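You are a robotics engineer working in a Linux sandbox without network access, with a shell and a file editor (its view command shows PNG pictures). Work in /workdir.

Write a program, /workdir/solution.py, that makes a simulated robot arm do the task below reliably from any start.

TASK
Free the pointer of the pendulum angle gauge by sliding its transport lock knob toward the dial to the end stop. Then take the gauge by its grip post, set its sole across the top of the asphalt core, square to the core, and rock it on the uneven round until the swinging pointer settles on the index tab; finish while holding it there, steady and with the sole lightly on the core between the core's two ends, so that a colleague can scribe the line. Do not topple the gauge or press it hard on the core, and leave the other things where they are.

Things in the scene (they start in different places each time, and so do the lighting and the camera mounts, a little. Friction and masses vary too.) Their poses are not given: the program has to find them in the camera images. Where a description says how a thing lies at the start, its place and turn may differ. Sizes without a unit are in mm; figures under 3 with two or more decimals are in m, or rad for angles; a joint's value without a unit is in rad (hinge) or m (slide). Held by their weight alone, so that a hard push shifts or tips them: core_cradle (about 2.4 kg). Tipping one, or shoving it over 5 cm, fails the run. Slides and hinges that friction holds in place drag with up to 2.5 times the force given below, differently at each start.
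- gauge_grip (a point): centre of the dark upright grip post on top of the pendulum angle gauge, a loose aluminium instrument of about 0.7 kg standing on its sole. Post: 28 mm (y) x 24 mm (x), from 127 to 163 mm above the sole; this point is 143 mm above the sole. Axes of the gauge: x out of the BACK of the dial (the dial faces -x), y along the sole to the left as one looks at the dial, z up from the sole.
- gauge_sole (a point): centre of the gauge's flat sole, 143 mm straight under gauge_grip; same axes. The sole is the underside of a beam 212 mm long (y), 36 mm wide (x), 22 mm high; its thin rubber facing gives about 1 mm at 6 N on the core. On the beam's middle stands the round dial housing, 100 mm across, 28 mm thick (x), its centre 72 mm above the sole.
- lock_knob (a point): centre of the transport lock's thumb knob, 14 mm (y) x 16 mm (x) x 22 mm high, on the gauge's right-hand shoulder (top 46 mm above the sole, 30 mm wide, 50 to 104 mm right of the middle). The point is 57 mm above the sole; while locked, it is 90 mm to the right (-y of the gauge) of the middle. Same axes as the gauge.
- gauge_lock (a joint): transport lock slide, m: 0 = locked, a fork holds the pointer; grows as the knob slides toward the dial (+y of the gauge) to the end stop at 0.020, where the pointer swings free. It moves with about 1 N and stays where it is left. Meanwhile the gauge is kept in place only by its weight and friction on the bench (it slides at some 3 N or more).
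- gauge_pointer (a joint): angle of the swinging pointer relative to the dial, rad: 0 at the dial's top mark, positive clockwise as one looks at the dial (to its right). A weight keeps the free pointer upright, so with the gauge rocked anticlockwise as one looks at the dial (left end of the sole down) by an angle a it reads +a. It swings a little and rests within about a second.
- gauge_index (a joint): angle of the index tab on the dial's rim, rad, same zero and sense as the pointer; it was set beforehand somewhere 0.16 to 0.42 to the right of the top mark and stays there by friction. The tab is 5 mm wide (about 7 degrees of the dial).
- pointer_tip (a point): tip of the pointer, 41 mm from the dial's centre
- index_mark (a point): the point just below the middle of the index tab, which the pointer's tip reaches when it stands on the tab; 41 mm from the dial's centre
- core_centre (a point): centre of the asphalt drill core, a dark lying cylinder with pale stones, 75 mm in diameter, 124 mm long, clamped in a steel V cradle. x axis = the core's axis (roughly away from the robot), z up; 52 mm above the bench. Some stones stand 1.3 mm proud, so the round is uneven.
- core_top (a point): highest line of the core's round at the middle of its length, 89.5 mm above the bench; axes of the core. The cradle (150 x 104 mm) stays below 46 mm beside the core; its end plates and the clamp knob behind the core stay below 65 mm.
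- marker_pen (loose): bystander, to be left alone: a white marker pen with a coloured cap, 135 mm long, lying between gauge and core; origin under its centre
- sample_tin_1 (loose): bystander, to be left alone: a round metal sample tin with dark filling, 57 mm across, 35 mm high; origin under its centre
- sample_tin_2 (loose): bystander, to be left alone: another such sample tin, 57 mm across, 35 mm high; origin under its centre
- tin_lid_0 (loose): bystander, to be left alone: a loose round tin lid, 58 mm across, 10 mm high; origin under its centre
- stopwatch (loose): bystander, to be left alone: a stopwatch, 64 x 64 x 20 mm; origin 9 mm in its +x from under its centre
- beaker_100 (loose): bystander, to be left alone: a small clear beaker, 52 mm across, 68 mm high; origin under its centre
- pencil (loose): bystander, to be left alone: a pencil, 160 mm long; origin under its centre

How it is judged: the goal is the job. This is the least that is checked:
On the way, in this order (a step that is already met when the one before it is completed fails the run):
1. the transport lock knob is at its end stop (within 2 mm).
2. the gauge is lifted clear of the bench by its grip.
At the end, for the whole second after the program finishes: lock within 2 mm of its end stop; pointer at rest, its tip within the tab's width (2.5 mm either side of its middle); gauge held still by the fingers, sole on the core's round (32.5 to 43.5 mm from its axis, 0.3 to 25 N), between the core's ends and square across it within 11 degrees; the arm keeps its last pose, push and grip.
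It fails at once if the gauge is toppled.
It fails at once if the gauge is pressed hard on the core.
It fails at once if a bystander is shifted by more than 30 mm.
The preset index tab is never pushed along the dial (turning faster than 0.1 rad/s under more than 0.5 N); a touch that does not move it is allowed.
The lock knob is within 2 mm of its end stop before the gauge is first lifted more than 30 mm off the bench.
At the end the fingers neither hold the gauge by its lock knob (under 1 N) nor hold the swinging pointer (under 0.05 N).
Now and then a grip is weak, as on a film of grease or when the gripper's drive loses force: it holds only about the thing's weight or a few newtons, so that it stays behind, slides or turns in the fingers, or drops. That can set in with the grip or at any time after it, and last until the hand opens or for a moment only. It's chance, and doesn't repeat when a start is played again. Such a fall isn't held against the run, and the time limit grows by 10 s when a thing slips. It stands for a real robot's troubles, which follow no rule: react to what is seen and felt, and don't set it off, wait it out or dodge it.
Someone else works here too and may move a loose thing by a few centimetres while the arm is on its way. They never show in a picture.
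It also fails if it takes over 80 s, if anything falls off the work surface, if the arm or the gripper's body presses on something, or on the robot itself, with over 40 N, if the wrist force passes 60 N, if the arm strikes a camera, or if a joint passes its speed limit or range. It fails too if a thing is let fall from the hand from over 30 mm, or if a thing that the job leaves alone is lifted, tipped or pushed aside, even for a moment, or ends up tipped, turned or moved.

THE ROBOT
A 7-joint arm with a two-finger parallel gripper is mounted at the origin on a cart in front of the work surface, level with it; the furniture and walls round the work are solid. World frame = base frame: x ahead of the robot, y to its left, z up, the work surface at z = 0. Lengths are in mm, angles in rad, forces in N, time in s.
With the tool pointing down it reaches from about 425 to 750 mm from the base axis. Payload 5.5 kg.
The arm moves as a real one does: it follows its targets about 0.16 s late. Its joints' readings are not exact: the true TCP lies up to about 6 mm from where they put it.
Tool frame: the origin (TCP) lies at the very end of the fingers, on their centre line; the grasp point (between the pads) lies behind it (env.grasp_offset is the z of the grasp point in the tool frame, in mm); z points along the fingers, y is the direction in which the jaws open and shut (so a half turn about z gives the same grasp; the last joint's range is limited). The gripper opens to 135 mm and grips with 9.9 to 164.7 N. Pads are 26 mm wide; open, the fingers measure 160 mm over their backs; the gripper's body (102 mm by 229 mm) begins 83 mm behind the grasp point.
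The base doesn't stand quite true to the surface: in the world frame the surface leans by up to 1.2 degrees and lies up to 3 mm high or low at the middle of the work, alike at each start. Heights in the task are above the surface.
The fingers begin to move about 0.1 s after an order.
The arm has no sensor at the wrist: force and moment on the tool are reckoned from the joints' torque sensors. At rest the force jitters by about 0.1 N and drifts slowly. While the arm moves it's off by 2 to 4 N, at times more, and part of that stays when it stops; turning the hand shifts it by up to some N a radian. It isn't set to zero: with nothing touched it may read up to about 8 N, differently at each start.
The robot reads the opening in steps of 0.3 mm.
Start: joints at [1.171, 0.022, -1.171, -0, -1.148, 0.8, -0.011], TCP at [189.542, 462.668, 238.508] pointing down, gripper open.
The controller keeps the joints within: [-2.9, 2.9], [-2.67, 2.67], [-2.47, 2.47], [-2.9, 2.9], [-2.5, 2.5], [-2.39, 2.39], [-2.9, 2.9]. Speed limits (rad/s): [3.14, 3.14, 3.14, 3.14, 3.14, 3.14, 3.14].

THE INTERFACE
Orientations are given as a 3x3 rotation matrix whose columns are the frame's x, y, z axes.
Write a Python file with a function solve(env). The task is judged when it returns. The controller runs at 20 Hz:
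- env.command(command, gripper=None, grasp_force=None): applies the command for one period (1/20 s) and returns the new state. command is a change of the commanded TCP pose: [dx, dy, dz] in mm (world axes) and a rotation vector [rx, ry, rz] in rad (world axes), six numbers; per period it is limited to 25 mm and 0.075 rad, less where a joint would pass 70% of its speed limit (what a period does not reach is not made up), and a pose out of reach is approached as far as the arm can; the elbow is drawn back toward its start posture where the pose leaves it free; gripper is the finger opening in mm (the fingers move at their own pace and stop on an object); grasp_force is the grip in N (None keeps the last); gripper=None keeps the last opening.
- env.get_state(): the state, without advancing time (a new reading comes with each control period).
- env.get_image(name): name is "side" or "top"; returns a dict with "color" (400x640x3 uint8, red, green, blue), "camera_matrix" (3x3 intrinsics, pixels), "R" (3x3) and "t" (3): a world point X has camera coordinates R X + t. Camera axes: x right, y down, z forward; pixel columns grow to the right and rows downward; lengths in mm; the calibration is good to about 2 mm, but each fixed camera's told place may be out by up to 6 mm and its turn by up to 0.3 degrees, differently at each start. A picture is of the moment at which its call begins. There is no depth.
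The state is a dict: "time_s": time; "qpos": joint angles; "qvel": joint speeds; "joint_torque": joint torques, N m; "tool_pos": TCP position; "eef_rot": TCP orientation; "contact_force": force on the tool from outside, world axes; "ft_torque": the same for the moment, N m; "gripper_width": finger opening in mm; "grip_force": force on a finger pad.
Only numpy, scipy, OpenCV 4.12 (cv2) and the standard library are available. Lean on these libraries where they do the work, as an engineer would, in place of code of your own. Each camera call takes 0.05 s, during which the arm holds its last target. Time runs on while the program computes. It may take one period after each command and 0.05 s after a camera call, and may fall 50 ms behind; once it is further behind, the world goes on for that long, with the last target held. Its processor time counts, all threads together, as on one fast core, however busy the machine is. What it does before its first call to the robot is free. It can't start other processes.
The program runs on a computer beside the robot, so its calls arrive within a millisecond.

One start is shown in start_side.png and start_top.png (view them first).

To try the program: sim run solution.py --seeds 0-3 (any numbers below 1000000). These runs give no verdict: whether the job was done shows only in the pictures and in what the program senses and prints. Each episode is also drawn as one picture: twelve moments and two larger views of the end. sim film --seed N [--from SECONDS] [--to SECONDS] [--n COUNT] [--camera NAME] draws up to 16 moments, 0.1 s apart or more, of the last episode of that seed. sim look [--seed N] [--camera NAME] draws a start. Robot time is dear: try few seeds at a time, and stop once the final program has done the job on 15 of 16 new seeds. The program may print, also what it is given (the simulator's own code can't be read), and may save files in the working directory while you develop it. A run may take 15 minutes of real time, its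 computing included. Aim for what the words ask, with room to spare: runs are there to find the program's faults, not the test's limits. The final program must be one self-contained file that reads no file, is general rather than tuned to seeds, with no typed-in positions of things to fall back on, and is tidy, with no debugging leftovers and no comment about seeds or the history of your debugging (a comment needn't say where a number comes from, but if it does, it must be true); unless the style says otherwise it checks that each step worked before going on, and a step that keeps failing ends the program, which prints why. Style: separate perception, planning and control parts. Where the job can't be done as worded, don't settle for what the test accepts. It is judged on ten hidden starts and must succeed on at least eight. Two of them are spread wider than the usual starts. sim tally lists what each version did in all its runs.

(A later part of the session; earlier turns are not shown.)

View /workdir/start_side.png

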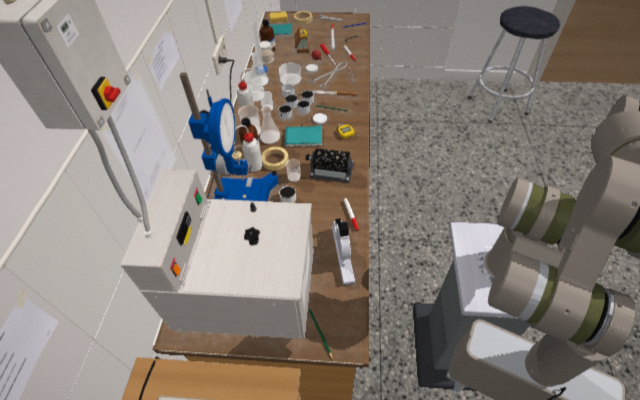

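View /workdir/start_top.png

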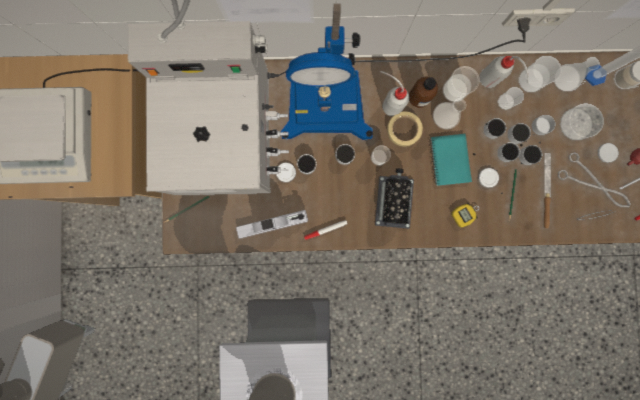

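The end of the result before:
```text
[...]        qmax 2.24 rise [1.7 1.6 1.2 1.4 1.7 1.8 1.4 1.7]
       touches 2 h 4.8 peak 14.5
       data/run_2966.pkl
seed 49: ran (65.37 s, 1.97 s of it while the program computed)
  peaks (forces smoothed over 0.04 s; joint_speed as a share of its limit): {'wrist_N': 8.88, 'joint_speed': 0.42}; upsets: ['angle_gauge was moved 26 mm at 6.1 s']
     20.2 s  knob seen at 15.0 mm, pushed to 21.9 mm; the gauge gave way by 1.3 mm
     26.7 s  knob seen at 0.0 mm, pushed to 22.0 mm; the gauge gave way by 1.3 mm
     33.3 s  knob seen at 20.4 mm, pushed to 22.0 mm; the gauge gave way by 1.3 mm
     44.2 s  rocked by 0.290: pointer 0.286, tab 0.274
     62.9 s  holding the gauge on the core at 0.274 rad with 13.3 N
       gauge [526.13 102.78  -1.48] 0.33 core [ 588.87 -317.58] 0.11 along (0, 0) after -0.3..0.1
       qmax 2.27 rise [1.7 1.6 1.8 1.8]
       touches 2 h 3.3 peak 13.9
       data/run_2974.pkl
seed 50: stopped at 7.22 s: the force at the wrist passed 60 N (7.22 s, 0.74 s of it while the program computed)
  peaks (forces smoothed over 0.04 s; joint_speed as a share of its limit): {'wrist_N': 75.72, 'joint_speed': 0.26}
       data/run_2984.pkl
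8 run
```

```bash
cd /workdir && cat -n solution.py | sed -n 1,480p
```

```bash
cd /workdir && cat -n solution.py | sed -n 481,1000p
```

```bash
cd /workdir && cat dev.py v2.py; sim film --seed 50 --from 3 --to 7.3 --n 12
```

```text
     1	"""Unlock a pendulum angle gauge, read its index tab, and hold it on an asphalt core at that angle.
     2	
     3	Neither camera sees the dial where the gauge stands or where it ends up, so the arm shows it to
     4	the side camera on the way. Lengths are in mm, angles in rad, forces in N; poses are 4x4 matrices.
     5	"""
     6	import cv2
     7	import numpy as np
     8	from scipy import ndimage
     9	from scipy.spatial.transform import Rotation
    10	
    11	cv2.setNumThreads(1)
    12	
    13	
    14	class Failure(Exception):
    15	    """A step cannot be completed."""
    16	
    17	
    18	class Regrip(Exception):
    19	    """The gauge has to be put down, if it is still in the hand, and taken anew."""
    20	
    21	
    22	# ================================================================== geometry
    23	
    24	def pose(xyz=(0, 0, 0), yaw=0.0, pitch=0.0, roll=0.0):
    25	    """Transform that turns about z, then the new y, then the new x."""
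    26	    T = np.eye(4)
    27	    T[:3, :3] = Rotation.from_euler("ZYX", [yaw, pitch, roll]).as_matrix()
    28	    T[:3, 3] = xyz
    29	    return T
    30	
    31	
    32	def apply(T, points):
    33	    return np.asarray(points, float) @ T[:3, :3].T + T[:3, 3]
    34	
    35	
    36	def yaw_of(T):
    37	    return np.arctan2(-T[0, 1], T[1, 1])
    38	
    39	
    40	def twist(T0, T1):
    41	    """Translation and rotation vector, in world axes, that take T0 to T1."""
    42	    return np.r_[T1[:3, 3] - T0[:3, 3], Rotation.from_matrix(T1[:3, :3] @ T0[:3, :3].T).as_rotvec()]
    43	
    44	
    45	def moved(T, change):
    46	    out = T.copy()
    47	    out[:3, 3] += change[:3]
    48	    out[:3, :3] = Rotation.from_rotvec(change[3:]).as_matrix() @ T[:3, :3]
    49	    return out
    50	
    51	
    52	def raised(T, height):
    53	    return pose((0, 0, height)) @ T
    54	
    55	
    56	def gap(T0, T1, arm=100):
    57	    """Distance between two poses, with turns counted at the end of a lever arm."""
    58	    change = twist(T0, T1)
    59	    return np.linalg.norm(np.r_[change[:3], arm * change[3:]])
    60	
    61	
    62	class Prism:
    63	    """Convex solid: a counter-clockwise (y, z) outline drawn out along x.
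    64	
    65	    Each face gets its own colour when fitted to a picture, unless the solid is plain."""
    66	
    67	    def __init__(self, x0, x1, outline, plain=False):
    68	        outline = np.asarray(outline, float)
    69	        n = len(outline)
    70	        self.vertices = np.vstack([np.c_[np.full(n, x), outline] for x in (x0, x1)])
    71	        self.faces = [np.arange(n), np.arange(n, 2 * n)]
    72	        self.faces += [np.array([i, (i + 1) % n, n + (i + 1) % n, n + i]) for i in range(n)]
    73	        edge = np.roll(outline, -1, 0) - outline
    74	        self.normals = np.vstack([[-1, 0, 0], [1, 0, 0], np.c_[np.zeros(n), edge[:, 1], -edge[:, 0]]])
    75	        self.anchors = self.vertices[[face[0] for face in self.faces]]
    76	        self.plain = plain
    77	
    78	
    79	def box(x0, x1, y0, y1, z0, z1, plain=False):
    80	    return Prism(x0, x1, [(y0, z0), (y1, z0), (y1, z1), (y0, z1)], plain)
    81	
    82	
    83	def cylinder(x0, x1, z, radius, plain=False):
    84	    a = np.linspace(0, 2 * np.pi, 20, endpoint=False)
    85	    return Prism(x0, x1, np.c_[radius * np.cos(a), z + radius * np.sin(a)], plain)
    86	
    87	
    88	LOCK_TRAVEL = 20.0
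    89	DIAL_HEIGHT = 72.0
    90	CORE_HEIGHT = 52.0
    91	CORE_RADIUS = 38.0
    92	POST_WIDTH = 28.0
    93	POST_TOP = 163.0
    94	GRIP_HEIGHT = 147.0
    95	
    96	BEAM = box(-18, 18, -106, 106, 0, 22)
    97	SHOULDER = box(-15, 15, -104, -45, 22, 46)
    98	SLOT = box(-3, 3, -96, -60, 46, 46.2, plain=True)
    99	KNOB = box(-8, 8, -97, -83, 46, 68, plain=True)
   100	HOUSING = cylinder(-14, 14, DIAL_HEIGHT, 50.3)
   101	NECK = box(-12, 12, -16, 16, 119, 127)
   102	POST = box(-12, 12, -14, 14, 127, POST_TOP, plain=True)
   103	CRADLE = [box(-75, 75, -52, 52, 0, 10), box(-60, 60, -43, 43, 10, 40)]
   104	CORE = cylinder(-62, 62, CORE_HEIGHT, CORE_RADIUS, plain=True)
   105	CLOSED_TIP = box(-13, 13, -12.8, 12.8, -70, 0)
   106	HAND_BULK = [box(-40, 40, -118, 118, -235, -102), box(-80, 0, -22, 22, -145, -95), box(-45, 45, -45, 45, -480, -230)]
   107	
   108	
   109	# A shape is a list of (solid, pose), later solids covering earlier ones.
   110	
   111	def gauge_shape(T, travel):
   112	    return [(BEAM, T), (SHOULDER, T), (SLOT, T), (KNOB, T @ pose((0, travel, 0))),
   113	            (HOUSING, T), (NECK, T), (POST, T)]
   114	
   115	
   116	def core_shape(T):
   117	    return [(part, T) for part in CRADLE + [CORE]]
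   118	
   119	
   120	def hand_shape(tool, opening, tips=True):
   121	    """A generous outline of the hand, for masking what it hides."""
   122	    half = opening / 2
   123	    carriers = box(-35, 35, -half - 48, half + 48, -105, -80)
   124	    finger_end = 1 if tips else -60
   125	    fingers = [box(-14, 14, y, y + 15, -85, finger_end) for y in (half - 1, -half - 14)]
   126	    return [(part, tool) for part in HAND_BULK + [carriers] + fingers]
   127	
   128	
   129	# ================================================================ perception
   130	
   131	SUBPIXELS = 4
   132	LENS_BLUR = 0.6
   133	PLAN_CELL = 3.0
   134	WORK_AREA = (330, 830, -620, 480)
   135	SEARCH_YAWS = np.radians(np.arange(-60, 61, 6))
   136	GOOD_FIT = 0.5
   137	
   138	
   139	class View:
   140	    """One picture with its calibration.
   141	
   142	    shift corrects the calibration, in pixels; backdrop is a picture without the thing looked for."""
   143	
   144	    def __init__(self, shot, shift=(0, 0), backdrop=None):
   145	        self.image = shot["color"].astype(np.float32)
   146	        self.backdrop = backdrop
   147	        self.K = np.array(shot["camera_matrix"], float)
   148	        self.K[:2, 2] += shift
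   149	        self.R, self.t = np.asarray(shot["R"]), np.asarray(shot["t"])
   150	        self.centre = -self.R.T @ self.t
   151	
   152	    def project(self, points):
   153	        p = (points @ self.R.T + self.t) @ self.K.T
   154	        return p[..., :2] / p[..., 2:]
   155	
   156	    def sample(self, frame, x, y, z):
   157	        """Colours at a 2-D array of points given in a frame."""
   158	        uv = self.project(apply(frame, np.dstack(np.broadcast_arrays(x, y, z)))).astype(np.float32)
   159	        return cv2.remap(self.image, uv, None, cv2.INTER_LINEAR, borderMode=cv2.BORDER_REPLICATE)
   160	
   161	    def window(self, shape, margin=7):
   162	        uv = np.vstack([self.project(apply(T, solid.vertices)) for solid, T in shape])
   163	        size = np.array(self.image.shape[1::-1])
   164	        low = np.clip(np.floor(uv.min(0)) - margin, 0, size - 2)
   165	        return low.astype(int), np.clip(np.ceil(uv.max(0)) + margin, low + 2, size).astype(int)
   166	
   167	    def labels(self, shape, window):
   168	        """Supersampled picture of a shape's face numbers (0 = background), and their count."""
   169	        low, high = window
   170	        canvas = np.zeros((high - low)[::-1] * SUBPIXELS, np.uint8)
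   171	        first = 1
   172	        for solid, T in shape:
   173	            uv = (self.project(apply(T, solid.vertices)) - low + 0.5) * SUBPIXELS - 0.5
   174	            uv = np.round(uv * 16).astype(np.int32)
   175	            eye = (self.centre - T[:3, 3]) @ T[:3, :3]
   176	            for i in np.flatnonzero(((eye - solid.anchors) * solid.normals).sum(1) > 0):
   177	                cv2.fillConvexPoly(canvas, uv[solid.faces[i]], first + (0 if solid.plain else int(i)), shift=4)
   178	            first += 1 if solid.plain else len(solid.faces)
   179	        return canvas, first
   180	
   181	    def covers(self, shape, window):
   182	        return shrink((self.labels(shape, window)[0] > 0).astype(np.float32))
   183	
   184	
   185	def shrink(fine):
   186	    coarse = cv2.resize(fine, None, fx=1 / SUBPIXELS, fy=1 / SUBPIXELS, interpolation=cv2.INTER_AREA)
   187	    return cv2.GaussianBlur(coarse, (5, 5), LENS_BLUR)
   188	
   189	
   190	class Likeness:
   191	    """Compares a drawn shape with a picture, from which it takes face colours and background."""
   192	
   193	    def __init__(self, view, shape, hidden_by):
   194	        self.view, self.window = view, view.window(shape)
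   195	        low, high = self.window
   196	        self.seen = view.image[low[1]:high[1], low[0]:high[0]]
   197	        h, w = self.seen.shape[:2]
   198	        labels, count = view.labels(shape, self.window)
   199	        pixel = (np.arange(h * SUBPIXELS) // SUBPIXELS * w)[:, None] + np.arange(w * SUBPIXELS) // SUBPIXELS
   200	        share = np.bincount((pixel * count + labels).ravel(), minlength=h * w * count)
   201	        share = cv2.GaussianBlur(share.reshape(h, w, count).astype(np.float32) / SUBPIXELS ** 2, (5, 5), LENS_BLUR)
   202	        cover = 1 - share[..., 0]
   203	        free = view.covers(hidden_by, self.window) < 0.05
   204	        outside = ((cover < 0.02) & free).astype(np.float32)
   205	        behind = np.ones_like(self.seen)
   206	        if view.backdrop is not None:
   207	            behind += view.backdrop[low[1]:high[1], low[0]:high[0]]
   208	        self.background = behind * (cv2.GaussianBlur(self.seen * outside[..., None], (0, 0), 2.0)
   209	                                    / (cv2.GaussianBlur(behind * outside[..., None], (0, 0), 2.0) + 1e-9))
   210	        self.used = (cv2.dilate(cover, np.ones((3, 3))) > 0.02) & free
   211	        A = share[self.used][:, 1:]
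   212	        b = (self.seen - share[..., :1] * self.background)[self.used]
   213	        mean = A.T @ self.seen[self.used] / (A.sum(0)[:, None] + 1e-6)
   214	        colours = np.linalg.solve(A.T @ A + 0.5 * np.eye(count - 1), A.T @ b + 0.5 * mean)
   215	        self.palette = np.zeros((256, 1, 4), np.float32)
   216	        self.palette[0, 0, 3] = 1
   217	        self.palette[1:count, 0, :3] = np.clip(colours, 0, 255)
   218	        self.contrast = self.seen[self.used].var(0).sum() * self.used.sum() if self.used.any() else 0.0
   219	
   220	    def residual(self, shape):
   221	        labels = self.view.labels(shape, self.window)[0]
   222	        drawn = shrink(cv2.LUT(cv2.merge([labels] * 4), self.palette))
   223	        return (drawn[..., :3] + drawn[..., 3:] * self.background - self.seen)[self.used].ravel()
   224	
   225	
   226	def residual_of(likenesses, shape):
   227	    return np.concatenate([likeness.residual(shape) for likeness in likenesses])
   228	
   229	
   230	def fit_quality(views, shape, hidden_by):
   231	    """Share of the pictures' contrast that a shape explains."""
   232	    likenesses = [Likeness(view, shape, hidden_by) for view in views]
   233	    r = residual_of(likenesses, shape)
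   234	    return 1 - (r @ r + 1) / (sum(likeness.contrast for likeness in likenesses) + 1)
   235	
   236	
   237	def fit_shape(views, shape_of, starts, steps, hidden_by=()):
   238	    """Robust Gauss-Newton fit of shape_of(parameters), from the likeliest start, and its quality.
   239	
   240	    steps are the parameters' difference steps, each worth about a millimetre; 0 holds one fixed."""
   241	    p = np.array(max(starts, key=lambda q: fit_quality(views, shape_of(q), hidden_by)), float)
   242	    nudges = np.diag(steps)[np.array(steps) > 0]
   243	    for _ in range(12):
   244	        likenesses = [Likeness(view, shape_of(p), hidden_by) for view in views]
   245	        r = residual_of(likenesses, shape_of(p))
   246	        J = np.stack([residual_of(likenesses, shape_of(p + d)) - residual_of(likenesses, shape_of(p - d))
   247	                      for d in nudges], 1) / 2
   248	        weighted = J.T / (1 + (r / 35) ** 2)
   249	        move = np.clip(-1.4 * np.linalg.solve(weighted @ J + 200 * np.eye(len(nudges)), weighted @ r), -4, 4)
   250	        p += move @ nudges
   251	        if np.abs(move).max() < 0.15:
   252	            break
   253	    return p, fit_quality(views, shape_of(p), hidden_by)
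   254	
   255	
   256	def woodiness(image):
   257	    """About 1 on the brown bench, lit or shaded, and 0 on grey, white and black things."""
   258	    red, blue = image[..., 0], image[..., 2]
   259	    return np.clip(((red - blue) / (red + blue + 20) - 0.08) / 0.1, 0, 1)
   260	
   261	
   262	def align(view, evidence, shape, hidden_by=(), reach=9):
   263	    """Whole-pixel shift that lays a shape's outline best on a map of where the thing may be."""
   264	    low, high = view.window(shape, 3)
   265	    cover = view.covers(shape, (low, high))
   266	    free = view.covers(hidden_by, (low, high)) < 0.05
   267	    template = ((cover - cover[free].mean()) * free).astype(np.float32)
   268	    padded = cv2.copyMakeBorder(evidence.astype(np.float32), *[reach] * 4, cv2.BORDER_CONSTANT)
   269	    patch = padded[low[1]:high[1] + 2 * reach, low[0]:high[0] + 2 * reach]
   270	    return np.array(cv2.minMaxLoc(cv2.matchTemplate(patch, template, cv2.TM_CCORR))[3], float) - reach
   271	
   272	
   273	def plan_view(view, height, area, frame=np.eye(4)):
   274	    """The picture laid flat on a level plane; rows run along x, columns along y."""
   275	    x, y = np.mgrid[area[0]:area[1]:PLAN_CELL, area[2]:area[3]:PLAN_CELL]
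   276	    return view.sample(frame, x, y, height)
   277	
   278	
   279	def bench_colour(view):
   280	    plan = plan_view(view, 0, WORK_AREA)
   281	    return np.median(plan[woodiness(plan) > 0.9], axis=0)
   282	
   283	
   284	def find_block(inner, outer, area, size, rim=12):
   285	    """x, y and yaw of the rectangle that is best filled by one plan map and framed by another."""
   286	    reach = int((np.hypot(*size) / 2 + rim) / PLAN_CELL) + 1
   287	    x, y = np.mgrid[-reach:reach + 1, -reach:reach + 1] * PLAN_CELL
   288	    found = []
   289	    for yaw in SEARCH_YAWS:
   290	        c, s = np.cos(yaw), np.sin(yaw)
   291	        out = np.maximum(np.abs(c * x + s * y) - size[0] / 2, np.abs(c * y - s * x) - size[1] / 2)
   292	        fill, frame = (out < 0).astype(np.float32), ((out > 2) & (out < rim)).astype(np.float32)
   293	        score = (cv2.filter2D(inner, -1, fill / fill.sum(), borderType=cv2.BORDER_CONSTANT)
   294	                 * cv2.filter2D(outer, -1, frame / frame.sum(), borderType=cv2.BORDER_CONSTANT))
   295	        _, best, _, (column, row) = cv2.minMaxLoc(score)
   296	        found.append((best, area[0] + row * PLAN_CELL, area[2] + column * PLAN_CELL, yaw))
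   297	    return max(found)[1:]
   298	
   299	
   300	def area_round(T, reach=190):
   301	    if T is None:
   302	        return WORK_AREA
   303	    return T[0, 3] - reach, T[0, 3] + reach, T[1, 3] - reach, T[1, 3] + reach
   304	
   305	
   306	def find_gauge(top, level, last=None, hidden_by=()):
   307	    """Pose of the standing gauge, a bright bar on the brown bench, and its knob's travel."""
   308	    area = area_round(last)
   309	    plan = plan_view(top, level + 25, area)
   310	    wood = woodiness(plan)
   311	    bright = np.clip((plan[..., 2] / bench_colour(top)[2] - 1.2) / 0.8, 0, 1) * (1 - wood)
   312	    places = [find_block(0.4 * (1 - wood) + 0.6 * bright, 0.5 * (wood + 1 - bright), area, (36, 212))]
   313	    if last is not None:
   314	        places.append((last[0, 3], last[1, 3], yaw_of(last)))
   315	
   316	    def shape_of(p):
   317	        return gauge_shape(pose((p[0], p[1], level), p[2]), p[3])
   318	
   319	    starts = [moved_along(place, shift) + (travel,) for place in places
   320	              for shift in (-5, 0, 5) for travel in (0, LOCK_TRAVEL)]
   321	    p, _ = fit_shape([top], shape_of, starts, [1, 1, 0.012, 0], hidden_by)
   322	    starts = [(*p[:3], travel) for travel in np.linspace(0, LOCK_TRAVEL, 5)]
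   323	    p, quality = fit_shape([top], shape_of, starts, [1, 1, 0.012, 1], hidden_by)
   324	    if quality < GOOD_FIT:
   325	        raise Failure("no standing gauge is to be seen")
   326	    return pose((p[0], p[1], level), p[2]), p[3]
   327	
   328	
   329	def moved_along(place, shift):
   330	    x, y, yaw = place
   331	    return x - shift * np.sin(yaw), y + shift * np.cos(yaw), yaw
   332	
   333	
   334	def find_core(top, level, last=None):
   335	    """Pose of the core's cradle, a dark grey block on the brown bench."""
   336	    area = area_round(last)
   337	    plan = plan_view(top, level + 20, area)
   338	    wood = woodiness(plan)
   339	    dark = np.clip((1 - plan.max(2) / bench_colour(top)[0]) / 0.3, 0, 1)
   340	    place = find_block((1 - wood) * (0.3 + 0.7 * dark), wood, area, (150, 104))
   341	    p, quality = fit_shape([top], lambda p: core_shape(pose((p[0], p[1], level), p[2])),
   342	                           [place], [1, 1, 0.015])
   343	    if quality < 0.35:
   344	        raise Failure("the core is not to be seen")
   345	    return pose((p[0], p[1], level), p[2])
   346	
   347	
   348	def camera_shift(shot, shape, hidden_by=(), backdrop=None):
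   349	    """Pixels by which a camera sees a shape away from where it is known to be, and the fit's quality."""
   350	    view = View(shot)
   351	    evidence = 1 - woodiness(view.image)
   352	    if backdrop is not None:
   353	        evidence *= np.clip(np.abs(view.image - backdrop).max(2) / 25, 0, 1)
   354	    shift = align(view, evidence, shape, hidden_by)
   355	    view = View(shot, shift, backdrop)
   356	    across, origin = view.R[:2], shape[0][1][:3, 3]
   357	    starts = [(u, v) for u in (-3, 0, 3) for v in (-3, 0, 3)]
   358	    p, quality = fit_shape([view], lambda p: [(solid, pose(p @ across) @ T) for solid, T in shape],
   359	                           starts, [1, 1], hidden_by)
   360	    return shift + view.project(origin + p @ across) - view.project(origin), quality
   361	
   362	
   363	def beam_end_map(side, gauge):
   364	    """What is not bench around the beam's left end, laid flat in the gauge's frame at 1 mm a cell."""
   365	    x, y = np.mgrid[-36:37, 62:140]
   366	    return (1 - woodiness(side.sample(gauge, x, y, 22))).astype(np.float32)
   367	
   368	
   369	def sag_since(before, side, gauge):
   370	    """How far the gauge hangs below the given pose, judged against an earlier beam_end_map."""
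   371	    reach = 12
   372	    score = cv2.matchTemplate(beam_end_map(side, gauge), before[reach:-reach, reach:-reach], cv2.TM_CCOEFF_NORMED)
   373	    shift = cv2.minMaxLoc(score)[3][0] - reach
   374	    _, y, z = apply(np.linalg.inv(gauge), side.centre) - (0, 106, 22)
   375	    return shift * z / y
   376	
   377	
   378	def turned_in_jaws(angle):
   379	    """Displacement of the gauge when it turns about its grip between the flat jaws."""
   380	    return pose((0, 0, GRIP_HEIGHT), pitch=angle) @ pose((0, 0, -GRIP_HEIGHT))
   381	
   382	
   383	def find_turn(views, gauge, hidden_by):
   384	    """Angle by which the held gauge has turned in the jaws: no bench shows where its beam is."""
   385	    angles = np.arange(-0.32, 0.33, 0.04)
   386	    bench, seen = np.zeros(len(angles)), np.zeros(len(angles))
   387	    for view in views:
   388	        beams = [[(BEAM, gauge @ turned_in_jaws(angle))] for angle in angles]
   389	        low, high = window = view.window(beams[0] + beams[-1])
   390	        wood = woodiness(view.image[low[1]:high[1], low[0]:high[0]])
   391	        free = view.covers(hidden_by, window) < 0.05
   392	        for i, beam in enumerate(beams):
   393	            inside = (view.covers(beam, window) > 0.9) & free
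   394	            bench[i] += wood[inside].sum()
   395	            seen[i] += inside.sum()
   396	    return angles[np.argmin((bench + 5) / (seen + 10) + 0.4 * np.abs(angles))]
   397	
   398	
   399	def clutter_beside(top, core):
   400	    """Points, in the cradle's frame, of things to its left that may be tall enough to meet the sole.
   401	
   402	    Thin things (pen, pencil) and dark ones (the tins) pass under it."""
   403	    area = (-130, 130, 57, 190)
   404	    plan = plan_view(top, 10, area, core)
   405	    pale = ((woodiness(plan) < 0.7) & (plan.max(2) > 0.52 * bench_colour(top)[0])).astype(np.uint8)
   406	    bulky = cv2.morphologyEx(pale, cv2.MORPH_OPEN, cv2.getStructuringElement(cv2.MORPH_ELLIPSE, (9, 9)))
   407	    return np.argwhere(bulky) * PLAN_CELL + (area[0], area[2])
   408	
   409	
   410	POINTER_PLANE = -7.0
   411	TAB_PLANE = -16.0
   412	WEIGHT_ARM = 27.2
   413	DIAL_CELL = 0.5
   414	
   415	
   416	def centre_of_peak(angles, profile, share=0.5):
   417	    """Centroid of a profile's main peak."""
   418	    above = profile - (np.median(profile) + share * (profile.max() - np.median(profile)))
   419	    runs, _ = ndimage.label(above > 0)
   420	    peak = runs == runs[profile.argmax()]
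   421	    return np.average(angles[peak], weights=above[peak] + 1e-9)
   422	
   423	
   424	def find_hub_and_weight(side, gauge):
   425	    """(y, z) of the pointer's two brass discs, from the dial's expected centre, or None."""
   426	    z, y = np.mgrid[-75:55:DIAL_CELL, -30:30:DIAL_CELL]
   427	    face = side.sample(gauge, POINTER_PLANE, y, z + DIAL_HEIGHT)
   428	    yellow = (face[..., 1] - face[..., 2]) / (face[..., 1] + face[..., 2] + 10)
   429	    brass = yellow - np.percentile(yellow, [50, 99]).mean()
   430	    spots, count = ndimage.label(brass > 0)
   431	    found = [(mask.sum() * DIAL_CELL ** 2, np.average(np.c_[y[mask], z[mask]], 0, brass[mask]))
   432	             for mask in (spots == k + 1 for k in range(count))]
   433	    pairs = [(hub, weight) for hub_area, hub in found for weight_area, weight in found
   434	             if 20 < hub_area < 220 and 230 < weight_area < 700
   435	             and hub[1] > weight[1] and 21 < np.linalg.norm(hub - weight) < 35]
   436	    return pairs[0] if pairs else None
   437	
   438	
   439	def find_dial(side, gauge):
   440	    """Pose of the held gauge and its brass discs; their foreshortening tells a turn in the jaws."""
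   441	    found = []
   442	    for turn in (0.0, -0.1, -0.2, -0.3, 0.1):
   443	        turned = gauge @ turned_in_jaws(turn)
   444	        discs = find_hub_and_weight(side, turned)
   445	        if discs is not None:
   446	            found.append((abs(np.linalg.norm(discs[0] - discs[1]) - WEIGHT_ARM), turned, *discs))
   447	            if found[-1][0] < 1.0:
   448	                break
   449	    return min(found, key=lambda entry: entry[0])[1:] if found else None
   450	
   451	
   452	def read_dial(side, expected):
   453	    """Pointer angle, tab angle and the dial's apparent rise above its expected place, or None."""
   454	    dial = find_dial(side, expected)
   455	    if dial is None:
   456	        return None
   457	    gauge, hub, weight = dial
   458	    angles = np.arange(-0.15, 0.7, 0.005)
   459	
   460	    def darkness(plane, radii):
   461	        rays = side.sample(gauge, plane, hub[0] - np.outer(radii, np.sin(angles)),
   462	                           hub[1] + DIAL_HEIGHT + np.outer(radii, np.cos(angles)))
   463	        return -np.log(rays.mean(2) + 10).mean(0)
   464	
   465	    needle = centre_of_peak(angles, darkness(POINTER_PLANE, np.arange(16, 33)))
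   466	    tail = np.arctan2(weight[0] - hub[0], hub[1] - weight[1])
   467	    rim = darkness(TAB_PLANE, np.arange(44, 49, 0.5))
   468	    tab = centre_of_peak(angles, rim)
   469	    if abs(needle - tail) > 0.12 or rim.max() - np.median(rim) < 0.3 or not 0.1 < tab < 0.48:
   470	        return None
   471	    return (needle + tail) / 2, tab, hub[1]
   472	
   473	
   474	class Cameras:
   475	    """Both cameras, corrected so that they agree with the arm on where things are."""
   476	
   477	    def __init__(self, env):
   478	        self.env = env
   479	        self.empty = {name: env.get_image(name) for name in ("top", "side")}
   480	        self.shift = {name: np.zeros(2) for name in self.empty}
```

```text
   481	
   482	    def view(self, name):
   483	        return View(self.env.get_image(name), self.shift[name])
   484	
   485	    def first_view(self, name):
   486	        """The picture taken before the arm came over the bench."""
   487	        return View(self.empty[name], self.shift[name])
   488	
   489	    def view_past(self, name, hand):
   490	        """A new picture, with what the hand hides filled in from the one taken before the arm came."""
   491	        view = self.view(name)
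   492	        low, high = window = view.window(hand)
   493	        hidden = np.zeros(view.image.shape[:2], bool)
   494	        hidden[low[1]:high[1], low[0]:high[0]] = view.covers(hand, window) > 0.02
   495	        view.image[hidden] = self.empty[name]["color"][hidden]
   496	        return view
   497	
   498	    def calibrate_top(self, tool):
   499	        """Ties the top camera to the closed fingertips; returns whether they were made out."""
   500	        self.shift["top"], quality = camera_shift(self.env.get_image("top"), [(CLOSED_TIP, tool)],
   501	                                                  hand_shape(tool, 0, tips=False), self.empty["top"]["color"])
   502	        return quality > 0.7
   503	
   504	    def calibrate_side(self, level, first_seen):
   505	        """Ties the side camera to the top one by the gauge in their first pictures."""
   506	        gauge, travel = find_gauge(self.first_view("top"), level, first_seen)
   507	        shift, quality = camera_shift(self.empty["side"], gauge_shape(gauge, travel))
   508	        if quality < GOOD_FIT:
   509	            raise Failure("the two cameras do not agree on the gauge")
   510	        self.shift["side"] = shift
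   511	
   512	
   513	# ================================================================== planning
   514	
   515	TOOL_DOWN = np.diag([-1.0, 1.0, -1.0, 1.0])
   516	GRIP_OPENING = 64.0
   517	CARRY_HEIGHT = 112.0
   518	FINGER_THICKNESS = 12.5
   519	OVERHANG = np.radians(15)
   520	KNOB_EDGE = pose((3, -96, 68), roll=-OVERHANG)
   521	
   522	
   523	def leaning_hand(lean):
   524	    """Hand with its jaws along y, leaning back toward the robot. That keeps its wide body clear of
   525	    the grip post and of whatever stands behind the gauge, and lets the cameras see the fingertips."""
   526	    return pose(pitch=-np.radians(lean)) @ TOOL_DOWN
   527	
   528	
   529	def entry_pose(start, goal):
   530	    """Halfway point of the swing about the base from the start to above the work."""
   531	    bearing = (np.arctan2(start[1, 3], start[0, 3]) + np.arctan2(goal[1, 3], goal[0, 3])) / 2
   532	    return pose(yaw=bearing) @ pose((480, 0, 280), -bearing / 2) @ leaning_hand(20)
   533	
   534	
   535	def survey_pose(gauge, attempt=0):
   536	    """Closed fingertips shown to the top camera, beyond the gauge's knob end."""
   537	    return pose((540 - 15 * attempt, gauge[1, 3] - 190 - 30 * attempt, 185)) @ leaning_hand(43)
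   538	
   539	
   540	def probe_pose(gauge):
   541	    """Closed fingers with their lowest edge on the middle of the post's top."""
   542	    return gauge @ pose((0, 0, POST_TOP)) @ leaning_hand(35) @ pose((-13, 0, 0))
   543	
   544	
   545	def stroke_pose(gauge, travel):
   546	    """Closed fingers against the knob's top edge when it has gone the given travel.
   547	
   548	    The knob drags nearly as hard as the whole gauge does on the bench. So the fingers overhang it
   549	    and slide down along the stroke, both of which press the gauge on the bench."""
   550	    below_edge = 3.3 + 0.22 * travel
   551	    return gauge @ pose((0, travel, 0)) @ KNOB_EDGE @ pose((0, -FINGER_THICKNESS, -below_edge)) @ leaning_hand(35)
   552	
   553	
   554	def stroke_travel(gauge, tool):
   555	    """Travel of the knob at which the closed fingers of a tool pose touch it."""
   556	    return (apply(np.linalg.inv(gauge @ KNOB_EDGE), tool[:3, 3])[1] + FINGER_THICKNESS) / np.cos(OVERHANG)
   557	
   558	
   559	def grip_pose(grasp_offset):
   560	    """The tool in the frame of the held gauge."""
   561	    return pose((0, 0, GRIP_HEIGHT)) @ leaning_hand(30) @ pose((0, 0, -grasp_offset))
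   562	
   563	
   564	def reading_pose(camera, angle):
   565	    """Gauge held over the front of the bench, rocked by an angle, its dial tipped up to a camera."""
   566	    spot = np.array([505.0, -130.0, 130.0])
   567	    away = spot - camera
   568	    return pose(spot, np.arctan2(away[1], away[0]), np.radians(15), -angle)
   569	
   570	
   571	def choose_seat(clutter):
   572	    """(Place along the core, skew) at which the sole's low end clears the clutter.
   573	
   574	    The middle of the core is preferred, and skew is used only when no square seat is clear."""
   575	    def merit(seat):
   576	        along, skew = seat
   577	        x, y = (clutter - (along, 0)).T
   578	        beyond = np.c_[np.abs(x + skew * y) - 18, np.abs(y - 86) - 30]
   579	        clearance = np.linalg.norm(np.maximum(beyond, 0), axis=1) + np.minimum(beyond.max(1), 0)
   580	        return clearance.min(initial=18) - 0.1 * abs(along) - 50 * abs(skew)
   581	
   582	    return max(((along, skew) for along in range(-40, 43, 2) for skew in (0, -0.05, 0.05, -0.1, 0.1)), key=merit)
   583	
   584	
   585	def rocking_pose(core, seat, angle, final):
   586	    """Gauge rolled on the core's round by an angle, so as to rest on its middle at the final one."""
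   587	    along, skew = seat
   588	    return (core @ pose((along, 0, CORE_HEIGHT), roll=-angle)
   589	            @ pose((0, CORE_RADIUS * (final - angle), CORE_RADIUS), skew))
   590	
   591	
   592	# =================================================================== control
   593	
   594	PERIOD = 0.05
   595	DOWN = np.array([0.0, 0.0, -1.0])
   596	JOINT_SPEED = 1.5
   597	CLIPPED_JOINT_SPEED = 2.05
   598	BUMP_FORCE = 25.0
   599	GRIP_FORCE = 60.0
   600	ROCKING_FORCE = 5.0
   601	RESTING_FORCES = (5.0, 17.0)
   602	HURRY_TIME = 75.0
   603	
   604	
   605	def eased(seconds):
   606	    """Progress from 0 to 1, one value per period, with a soft start and stop."""
   607	    u = np.linspace(0, 1, int(seconds / PERIOD) + 2)[1:]
   608	    return u * u * (3 - 2 * u)
   609	
   610	
   611	def wrist_bearing(tool):
   612	    """Direction of the wrist from the base axis, which the first and last joints have to follow."""
   613	    x, y, _ = apply(tool, (0, 0, -415))
   614	    return np.arctan2(y, x)
   615	
   616	
   617	class Arm:
   618	    """Guarded straight moves of the tool; watches the grip while it holds the gauge."""
   619	
   620	    def __init__(self, env):
   621	        self.env = env
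   622	        self.state = env.get_state()
   623	        self.target = self.tool
   624	        self.clipped = False
   625	        self.holding = False
   626	        self.least_grip = 0.0
   627	
   628	    @property
   629	    def tool(self):
   630	        T = np.eye(4)
   631	        T[:3, :3], T[:3, 3] = self.state["eef_rot"], self.state["tool_pos"]
   632	        return T
   633	
   634	    @property
   635	    def force(self):
   636	        return np.asarray(self.state["contact_force"])
   637	
   638	    @property
   639	    def opening(self):
   640	        return self.state["gripper_width"]
   641	
   642	    @property
   643	    def shape(self):
   644	        return hand_shape(self.tool, self.opening)
   645	
   646	    def step(self, goal=None, opening=None, grip=None):
   647	        change = np.zeros(6) if goal is None else twist(self.target, goal)
   648	        self.state = self.env.command(change, opening, grip)
   649	        self.target = moved(self.target, change)
   650	        self.clipped |= np.abs(self.state["qvel"]).max() > CLIPPED_JOINT_SPEED
   651	        if self.holding and self.opening < POST_WIDTH - 5:
   652	            self.holding = False
   653	            raise Regrip("the gauge has left the fingers")
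   654	        if self.holding and self.state["grip_force"] < self.least_grip:
   655	            raise Regrip("the grip has weakened")
   656	
   657	    def wait(self, seconds):
   658	        for _ in range(round(seconds / PERIOD)):
   659	            self.step()
   660	
   661	    def move(self, goal, speed=280, turn=0.9, limit=BUMP_FORCE):
   662	        """Returns False if the force changed by more than the limit, and the move was cut short."""
   663	        start, rest = self.target, self.force
   664	        change = twist(start, goal)
   665	        distance, angle = np.linalg.norm(change[:3]), np.linalg.norm(change[3:])
   666	        swing = abs(wrist_bearing(goal) - wrist_bearing(start))
   667	        seconds = 1.5 * max(distance / speed, angle / turn, (1.5 * swing + angle) / JOINT_SPEED) + 0.2
   668	        for share in eased(seconds):
   669	            self.step(moved(start, change * share))
   670	            if np.linalg.norm(self.force - rest) > limit:
   671	                self.step(self.tool)
   672	                return False
   673	        return True
   674	
   675	    def go(self, goal, speed=280, turn=0.9):
   676	        if not self.move(goal, speed, turn):
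   677	            raise Failure("the hand met an obstacle")
   678	
   679	    def settle(self, within=1.5):
   680	        """Gives the joints, which stick a little, time to bring the tool to its target.
   681	
   682	        Makes up for any part of a move that the controller left out."""
   683	        goal = self.target
   684	        for _ in range(2):
   685	            for _ in range(20):
   686	                self.step()
   687	                if gap(self.tool, goal) < within and np.abs(self.state["qvel"]).max() < 0.03:
   688	                    return
   689	            if gap(self.tool, goal) < 6 and not self.clipped:
   690	                return
   691	            self.target, self.clipped = self.tool, False
   692	            self.go(goal, 60, 0.3)
   693	        raise Failure("the arm cannot reach a pose")
   694	
   695	    def set_jaws(self, opening, grip=None):
   696	        """Returns once the fingers have come to rest."""
   697	        self.step(opening=opening, grip=grip)
   698	        self.wait(0.2)
   699	        for _ in range(40):
   700	            before = self.opening
   701	            self.wait(0.1)
   702	            if abs(self.opening - before) < 0.2:
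   703	                return
   704	
   705	    def touch_down(self, direction, reach):
   706	        """Creeps along a direction until it is resisted; returns the free force reading, or None."""
   707	        start, readings = self.target, []
   708	        for depth in np.arange(0, reach, 0.25):
   709	            self.step(pose(direction * depth) @ start)
   710	            readings.append(self.force)
   711	            if len(readings) > 8:
   712	                free = np.median(readings[max(len(readings) - 24, 0):-5], 0)
   713	                if (free - np.mean(readings[-2:], 0)) @ direction > 3.8:
   714	                    reached = twist(start, self.tool)[:3] @ direction
   715	                    self.step(pose(direction * min(reached + 1.0, depth - 0.6)) @ start)
   716	                    return free
   717	        return None
   718	
   719	    def skim(self, path, free):
   720	        """Follows (pose, direction) pairs, yielding along the direction to keep a light push.
   721	
   722	        It eases off at first, because the joints do not all start to move at the same moment."""
   723	        depth = twist(path[0][0], self.target)[:3] @ path[0][1]
   724	        for i, (goal, direction) in enumerate(path):
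   725	            excess = (free - self.force) @ direction - ROCKING_FORCE
   726	            depth -= 0.25 if i < 10 else 0.015 * excess + 0.03 * max(excess - 6, 0)
   727	            self.step(pose(direction * depth) @ goal)
   728	
   729	    def rest(self, direction, free):
   730	        """Waits for the push to stay light and steady by itself and returns it, or None.
   731	
   732	        The target is only ever nudged onward: reversing against sticking joints makes the force jump."""
   733	        least, most = RESTING_FORCES
   734	        pushes = []
   735	        for _ in range(round(8 / PERIOD)):
   736	            self.step()
   737	            pushes.append((free - self.force) @ direction)
   738	            waited, last = len(pushes) * PERIOD, np.array(pushes[-24:])
   739	            if waited < 0.7:
   740	                continue
   741	            push, steady = last[-6:].mean(), np.ptp(last) < 2.5
   742	            if self.state["time_s"] > HURRY_TIME and steady and least / 2 < push < most + 4:
   743	                return push
   744	            if push > most:
   745	                return None
   746	            if push < least + 0.5 and last[-1] < last[-8] + 0.6:
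   747	                self.step(pose(direction * 0.25) @ self.target)
   748	                pushes.clear()
   749	            elif waited > 2.6 and steady and last.min() > least:
   750	                return push
   751	        return None
   752	
   753	
   754	# =================================================================== the job
   755	
   756	class Job:
   757	    def __init__(self, env):
   758	        self.arm = Arm(env)
   759	        self.cameras = Cameras(env)
   760	        self.grip = grip_pose(env.grasp_offset)
   761	        first = self.cameras.first_view("top")
   762	        self.level = 0.0
   763	        self.gauge, self.travel = find_gauge(first, self.level)
   764	        self.core = find_core(first, self.level)
   765	        self.seat = None
   766	        self.unlocked = False
   767	        self.index = None
   768	
   769	    def say(self, text):
   770	        print("%5.1f s  %s" % (self.arm.state["time_s"], text))
   771	
   772	    def look_at_gauge(self):
   773	        """Finds the standing gauge afresh and returns how far it is from where it was."""
   774	        last = self.gauge
   775	        self.gauge, self.travel = find_gauge(self.cameras.view("top"), self.level, last, self.arm.shape)
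   776	        return gap(last, self.gauge)
   777	
   778	    def look_at_core(self):
   779	        top = self.cameras.view_past("top", self.arm.shape)
   780	        self.core = find_core(top, self.level, self.core)
   781	        self.seat = choose_seat(clutter_beside(top, self.core))
   782	
   783	    def held_gauge(self):
   784	        """Where the gauge is if it has not slipped."""
   785	        return self.arm.tool @ np.linalg.inv(self.grip)
   786	
   787	    def look_at_grip(self):
   788	        """The tool in the frame of the held gauge, allowing for any turn between the jaws."""
   789	        views = [self.cameras.view("top"), self.cameras.view("side")]
   790	        turn = find_turn(views, self.held_gauge(), self.arm.shape)
   791	        if abs(turn) < 0.1:
   792	            return self.grip
   793	        self.say("the gauge has turned in the jaws by %.2f rad" % turn)
   794	        return turned_in_jaws(-turn) @ self.grip
   795	
   796	    def survey(self):
   797	        """Ties the cameras to the hand and feels for the height of the gauge, and so of the bench."""
   798	        arm, first_seen = self.arm, self.gauge
   799	        arm.step(opening=0)
   800	        arm.go(entry_pose(arm.tool, survey_pose(first_seen)), 400)
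   801	        for attempt in range(3):
   802	            arm.go(survey_pose(first_seen, attempt), 300)
   803	            arm.settle()
   804	            if self.cameras.calibrate_top(arm.tool):
   805	                break
   806	        else:
   807	            raise Failure("the fingertips are not to be made out")
   808	        self.look_at_gauge()
   809	        self.feel_level()
   810	        self.cameras.calibrate_side(self.level, first_seen)
   811	
   812	    def feel_level(self):
   813	        arm = self.arm
   814	        for _ in range(3):
   815	            self.approach(lambda gauge: raised(probe_pose(gauge), 11), 18)
   816	            touched = arm.touch_down(DOWN, 22) is not None
   817	            level = arm.tool[2, 3] - probe_pose(self.gauge)[2, 3]
   818	            arm.go(raised(probe_pose(self.gauge), 30), 150)
   819	            if touched:
   820	                self.level = level
   821	                self.gauge = raised(self.gauge, level)
   822	                return
   823	        raise Failure("the fingers do not meet the top of the post")
   824	
   825	    def approach(self, pose_for, clearance):
   826	        """Comes down to pose_for(gauge), starting over whenever the gauge is seen to have moved."""
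   827	        arm = self.arm
   828	        for _ in range(5):
   829	            arm.go(raised(pose_for(self.gauge), clearance), turn=0.6)
   830	            arm.settle(2.5)
   831	            if self.look_at_gauge() > 6:
   832	                continue
   833	            aimed_at = self.gauge
   834	            if arm.move(pose_for(aimed_at), 80, limit=9):
   835	                arm.settle()
   836	                if self.look_at_gauge() < 8:
   837	                    self.gauge = aimed_at
   838	                    return
   839	            arm.move(raised(arm.target, clearance), 150, limit=np.inf)
   840	        raise Failure("the hand cannot get down to the gauge")
   841	
   842	    def stroke(self, end):
   843	        """One push of the knob toward the given travel.
   844	
   845	        Returns the travel that the fingers' advance implies, and whether something beyond the
   846	        knob's own drag was met: a rise in force, or the whole gauge giving way."""
   847	        arm = self.arm
   848	        self.approach(lambda gauge: stroke_pose(gauge, -8), 45)
   849	        before = self.gauge
   850	        blocked = not arm.move(stroke_pose(before, end), 22, limit=11)
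   851	        arm.wait(0.3)
   852	        reached = stroke_travel(before, arm.tool)
   853	        arm.go(pose(-20 * before[:3, 1]) @ raised(arm.target, 22), 100)
   854	        arm.go(pose(-45 * before[:3, 1]) @ raised(arm.target, 35), 150)
   855	        arm.wait(0.2)
   856	        self.look_at_gauge()
   857	        gave = apply(np.linalg.inv(before), self.gauge[:3, 3])[1]
   858	        self.say("knob seen at %.1f mm, pushed to %.1f mm; the gauge gave way by %.1f mm"
   859	                 % (self.travel, reached - gave, gave))
   860	        return reached - gave, blocked or gave > 0.7
   861	
   862	    def unlock(self):
   863	        """Strokes the knob until it has clearly gone its full travel, or nearly so and goes no further."""
   864	        self.arm.go(raised(stroke_pose(self.gauge, -8), 125))
   865	        self.arm.set_jaws(0)
   866	        end, last = LOCK_TRAVEL + 3.5, -np.inf
   867	        for _ in range(4):
   868	            pushed, stopped = self.stroke(end)
   869	            short = LOCK_TRAVEL - (pushed + self.travel) / 2
   870	            agreed = min(pushed, self.travel) > LOCK_TRAVEL - 3.5
   871	            if stopped and agreed and (short < 0.8 or (short < 2 and pushed - last < 1.2)):
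   872	                self.unlocked = True
   873	                return
   874	            end, last = end + (0 if stopped else 2), pushed
   875	        raise Failure("the lock knob does not go to its end stop")
   876	
   877	    def rise_over_post(self):
   878	        height = max(self.level + GRIP_HEIGHT + 55 - self.arm.target[2, 3], 0)
   879	        self.arm.go(raised(self.arm.target, height))
   880	
   881	    def pick_up(self):
   882	        arm = self.arm
   883	        self.rise_over_post()
   884	        arm.step(opening=GRIP_OPENING)
   885	        self.approach(lambda gauge: gauge @ self.grip, 60)
   886	        self.look_at_core()
   887	        arm.set_jaws(0, GRIP_FORCE)
   888	        if abs(arm.opening - POST_WIDTH) > 3:
   889	            raise Regrip("the fingers did not close on the post")
   890	        arm.holding, arm.least_grip = True, 0.93 * GRIP_FORCE
   891	        standing = beam_end_map(self.cameras.view("side"), self.held_gauge())
   892	        arm.go(raised(arm.target, 14), 60)
   893	        arm.wait(0.15)
   894	        sag = sag_since(standing, self.cameras.view("side"), self.held_gauge())
   895	        if sag > 5.5:
   896	            raise Regrip("the gauge stayed %.0f mm behind" % sag)
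   897	        arm.go(raised(self.gauge, CARRY_HEIGHT) @ self.grip, 200)
   898	
   899	    def read_index(self):
   900	        """Rocks the gauge in front of the side camera until the pointer stands on the tab."""
   901	        arm = self.arm
   902	        camera = self.cameras.first_view("side").centre
   903	        angle = 0.29
   904	        arm.go(pose(reading_pose(camera, 0)[:3, 3]) @ self.grip)
   905	        for attempt in range(4):
   906	            arm.go(reading_pose(camera, angle) @ self.grip, turn=1.1)
   907	            arm.settle(2.5)
   908	            readings = []
   909	            for _ in range(4):
   910	                arm.wait(0.1)
   911	                readings.append(read_dial(self.cameras.view("side"), self.held_gauge()))
   912	            readings = [reading for reading in readings if reading is not None]
   913	            if len(readings) < 2:
   914	                if attempt > 0:
   915	                    raise Regrip("the dial cannot be read")
   916	                angle += 0.04
   917	                continue
   918	            pointer, tab, rise = np.median(readings, 0)
   919	            self.say("rocked by %.3f: pointer %.3f, tab %.3f" % (angle, pointer, tab))
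   920	            if rise < -9:
   921	                raise Regrip("the gauge has slid down by about %.0f mm" % -rise)
   922	            if abs(pointer - angle) > 0.1:
   923	                self.unlocked = False
   924	                raise Regrip("the pointer does not swing free")
   925	            if abs(tab - angle) < 0.025 and abs(tab - pointer) < 0.045:
   926	                self.index = tab
   927	                return
   928	            angle = tab
   929	        raise Regrip("the pointer is not seen on the tab")
   930	
   931	    def set_on_core(self):
   932	        """Sets the sole level on the core, rocks it to the index angle and leaves it resting lightly."""
   933	        arm = self.arm
   934	        level = rocking_pose(self.core, self.seat, 0, self.index)
   935	        arm.go(raised(level, 36) @ self.grip, turn=1.1)
   936	        arm.settle(2.5)
   937	        grip = self.look_at_grip()
   938	
   939	        def on_core(angle):
   940	            gauge = rocking_pose(self.core, self.seat, angle, self.index)
   941	            return gauge @ grip, -gauge[:3, 2]
   942	
   943	        tool, down = on_core(0)
   944	        arm.go(raised(tool, 36), turn=0.4)
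   945	        if not arm.move(raised(tool, 16), 35, limit=7):
   946	            raise Regrip("the sole meets the core too soon")
   947	        arm.least_grip = 0.0
   948	        free = arm.touch_down(down, 30)
   949	        if free is None:
   950	            raise Regrip("the sole does not meet the core")
   951	        arm.skim([on_core(0)] * 4 + [on_core(self.index * share) for share in eased(3.5)], free)
   952	        tool, down = on_core(self.index)
   953	        for _ in range(4):
   954	            arm.go(pose(-8 * down) @ arm.target, 30)
   955	            arm.wait(0.2)
   956	            free = arm.touch_down(down, 18)
   957	            push = None if free is None else arm.rest(down, free)
   958	            if push is not None and np.linalg.norm(twist(arm.tool, tool)[3:]) < 0.02:
   959	                self.say("holding the gauge on the core at %.3f rad with %.1f N" % (self.index, push))
   960	                return
   961	        raise Failure("the sole does not come to rest lightly on the core")
   962	
   963	    def put_back(self):
   964	        """Stands the gauge where it was taken from."""
   965	        arm, grip = self.arm, self.grip
   966	        home = self.gauge @ grip
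   967	        if np.linalg.norm(twist(arm.target, home)[:2]) > 10:
   968	            spot = self.held_gauge()[:3, 3]
   969	            spot[2] = max(spot[2], self.level + CARRY_HEIGHT + 20)
   970	            arm.go(raised(arm.target, spot[2] - self.held_gauge()[2, 3]), 100)
   971	            arm.go(pose(spot, yaw_of(self.gauge)) @ grip)
   972	            arm.go(raised(home, CARRY_HEIGHT + 10), 220)
   973	        if arm.target[2, 3] > home[2, 3] + 40:
   974	            arm.go(raised(home, 40), 150)
   975	            arm.wait(0.2)
   976	            grip = self.look_at_grip()
   977	            arm.go(raised(self.gauge @ grip, 40), turn=0.4)
   978	        arm.wait(0.2)
   979	        arm.move(raised(self.gauge @ grip, -2), 30, limit=8)
   980	
   981	    def let_go(self):
   982	        """Frees the hand after a bad grip and finds the gauge again."""
   983	        arm = self.arm
   984	        arm.least_grip = 0.0
   985	        try:
   986	            if arm.holding:
   987	                self.put_back()
   988	        except Regrip as reason:
   989	            self.say(reason)
   990	        arm.holding = False
   991	        arm.set_jaws(GRIP_OPENING)
   992	        self.rise_over_post()
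   993	        if gap(arm.target, raised(self.gauge @ self.grip, 55)) > 120:
   994	            arm.go(raised(arm.target, 40))
   995	            arm.go(pose((380, self.gauge[1, 3], 270)) @ leaning_hand(20))
   996	            self.gauge, self.travel = find_gauge(self.cameras.view("top"), self.level, None, arm.shape)
   997	        self.look_at_gauge()
   998	
   999	    def run(self):
  1000	        self.survey()
```

```text

import pickle, os
np.set_printoptions(precision=2,suppress=True,linewidth=170)
FAULT=None
class Rec:
    def __init__(s,env): s.e=env; s.log=[]; s.pics=[]; s.grasp_offset=env.grasp_offset; s.n=0
    def command(s,c,g=None,f=None):
        if FAULT and (s.n or (s.log and s.log[-1]['grip_force']>50)):
            s.n+=1
            if s.n==FAULT[0]: g,f=FAULT[2],FAULT[3]
            if s.n==FAULT[0]+FAULT[1] and g is None: g,f=0,60
        r=s.e.command(c,g,f); r['cmd']=c; s.log.append(r); return r
    def get_state(s): return s.e.get_state()
    def get_image(s,n):
        st=s.e.get_state(); r=s.e.get_image(n); s.pics.append((n,st,r)); return r
_solve=solve; _init=Job.__init__; JOB=[]
def init(self,env): JOB.append(self); _init(self,env)
Job.__init__=init
_td=Arm.touch_down
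def td(self,d,r):
    f=_td(self,d,r)
    if self.holding: JOB.append((len(self.env.log),f,self.tool[2,3]))
    return f
Arm.touch_down=td
_rd=read_dial; RISE=[]
def read_dial(*a):
    r=_rd(*a); RISE.append(r[2] if r else np.nan); return r
_cs=camera_shift
def camera_shift(*a):
    r=_cs(*a); print('   shift',r[0],'%.2f'%r[1]); return r
def solve(env):
    r=Rec(env)
    try:
        _solve(r); j=JOB[0]
        f0=r.get_state()['contact_force']; o=[]
        for i in range(24):
            env.get_image('top'); o.append(env.get_state()['contact_force'][2]-f0[2])
        print('   gauge',j.gauge[:3,3],'%.2f'%yaw_of(j.gauge),'core',j.core[:2,3],'%.2f'%yaw_of(j.core),'along',j.seat,'after %.1f..%.1f'%(min(o),max(o)))
        Q=np.array([s['qpos'] for s in r.log]); print('   qmax',np.abs(Q).max(0)[2].round(2),'rise',np.array(RISE).round(1))
        if len(JOB)>1 and JOB[1][1] is not None: print('   touches',len(JOB)-1,'h %.1f'%(JOB[1][2]-j.level-90-137),'peak %.1f'%(max(s['contact_force'][2] for s in r.log[JOB[1][0]:])-JOB[1][1][2]))
    finally:
        name='data/run_%d.pkl'%os.getpid(); print('   '+name); pickle.dump((r.log,r.pics),open(name,'wb')); pickle.dump((JOB[0].cameras.shift,JOB[0].core,JOB[0].seat,JOB[0].index),open(name+'.j','wb'))
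from u import *
from perc import *
import sys
log,pics=pickle.load(open(sys.argv[1],'rb'))
def crop(p,z=4,w=110,h=100,off=(0,0,0)):
    n,s,c=p;v=View(c);u=v.project(s['tool_pos']+off)
    im=cv2.getRectSubPix(c['color'][...,::-1].copy(),(w,h),tuple(np.round(u)+.5));im=cv2.resize(im,None,fx=z,fy=z,interpolation=cv2.INTER_CUBIC)
    cv2.putText(im,'%s %.1f'%(n,s['time_s']),(5,15),0,.5,(0,255,255));return im
def grid(l,n):
    l=l+[l[0]*0]*(-len(l)%n);return np.vstack([np.hstack(l[i:i+n]) for i in range(0,len(l),n)])
if __name__=='__main__':
    cv2.imwrite('z1.png',grid([crop(p) for p in pics[4:20]],4))
    cv2.imwrite('z2.png',grid([crop(p,8,100,80,(0,0,-60)) for p in pics[23::4]],2))
    for s in log:
        if 8<s['time_s']<12.2: print('%.2f'%s['time_s'],s['tool_pos'],s['contact_force'])
picture: /workdir/pics/part_1_50.png
```

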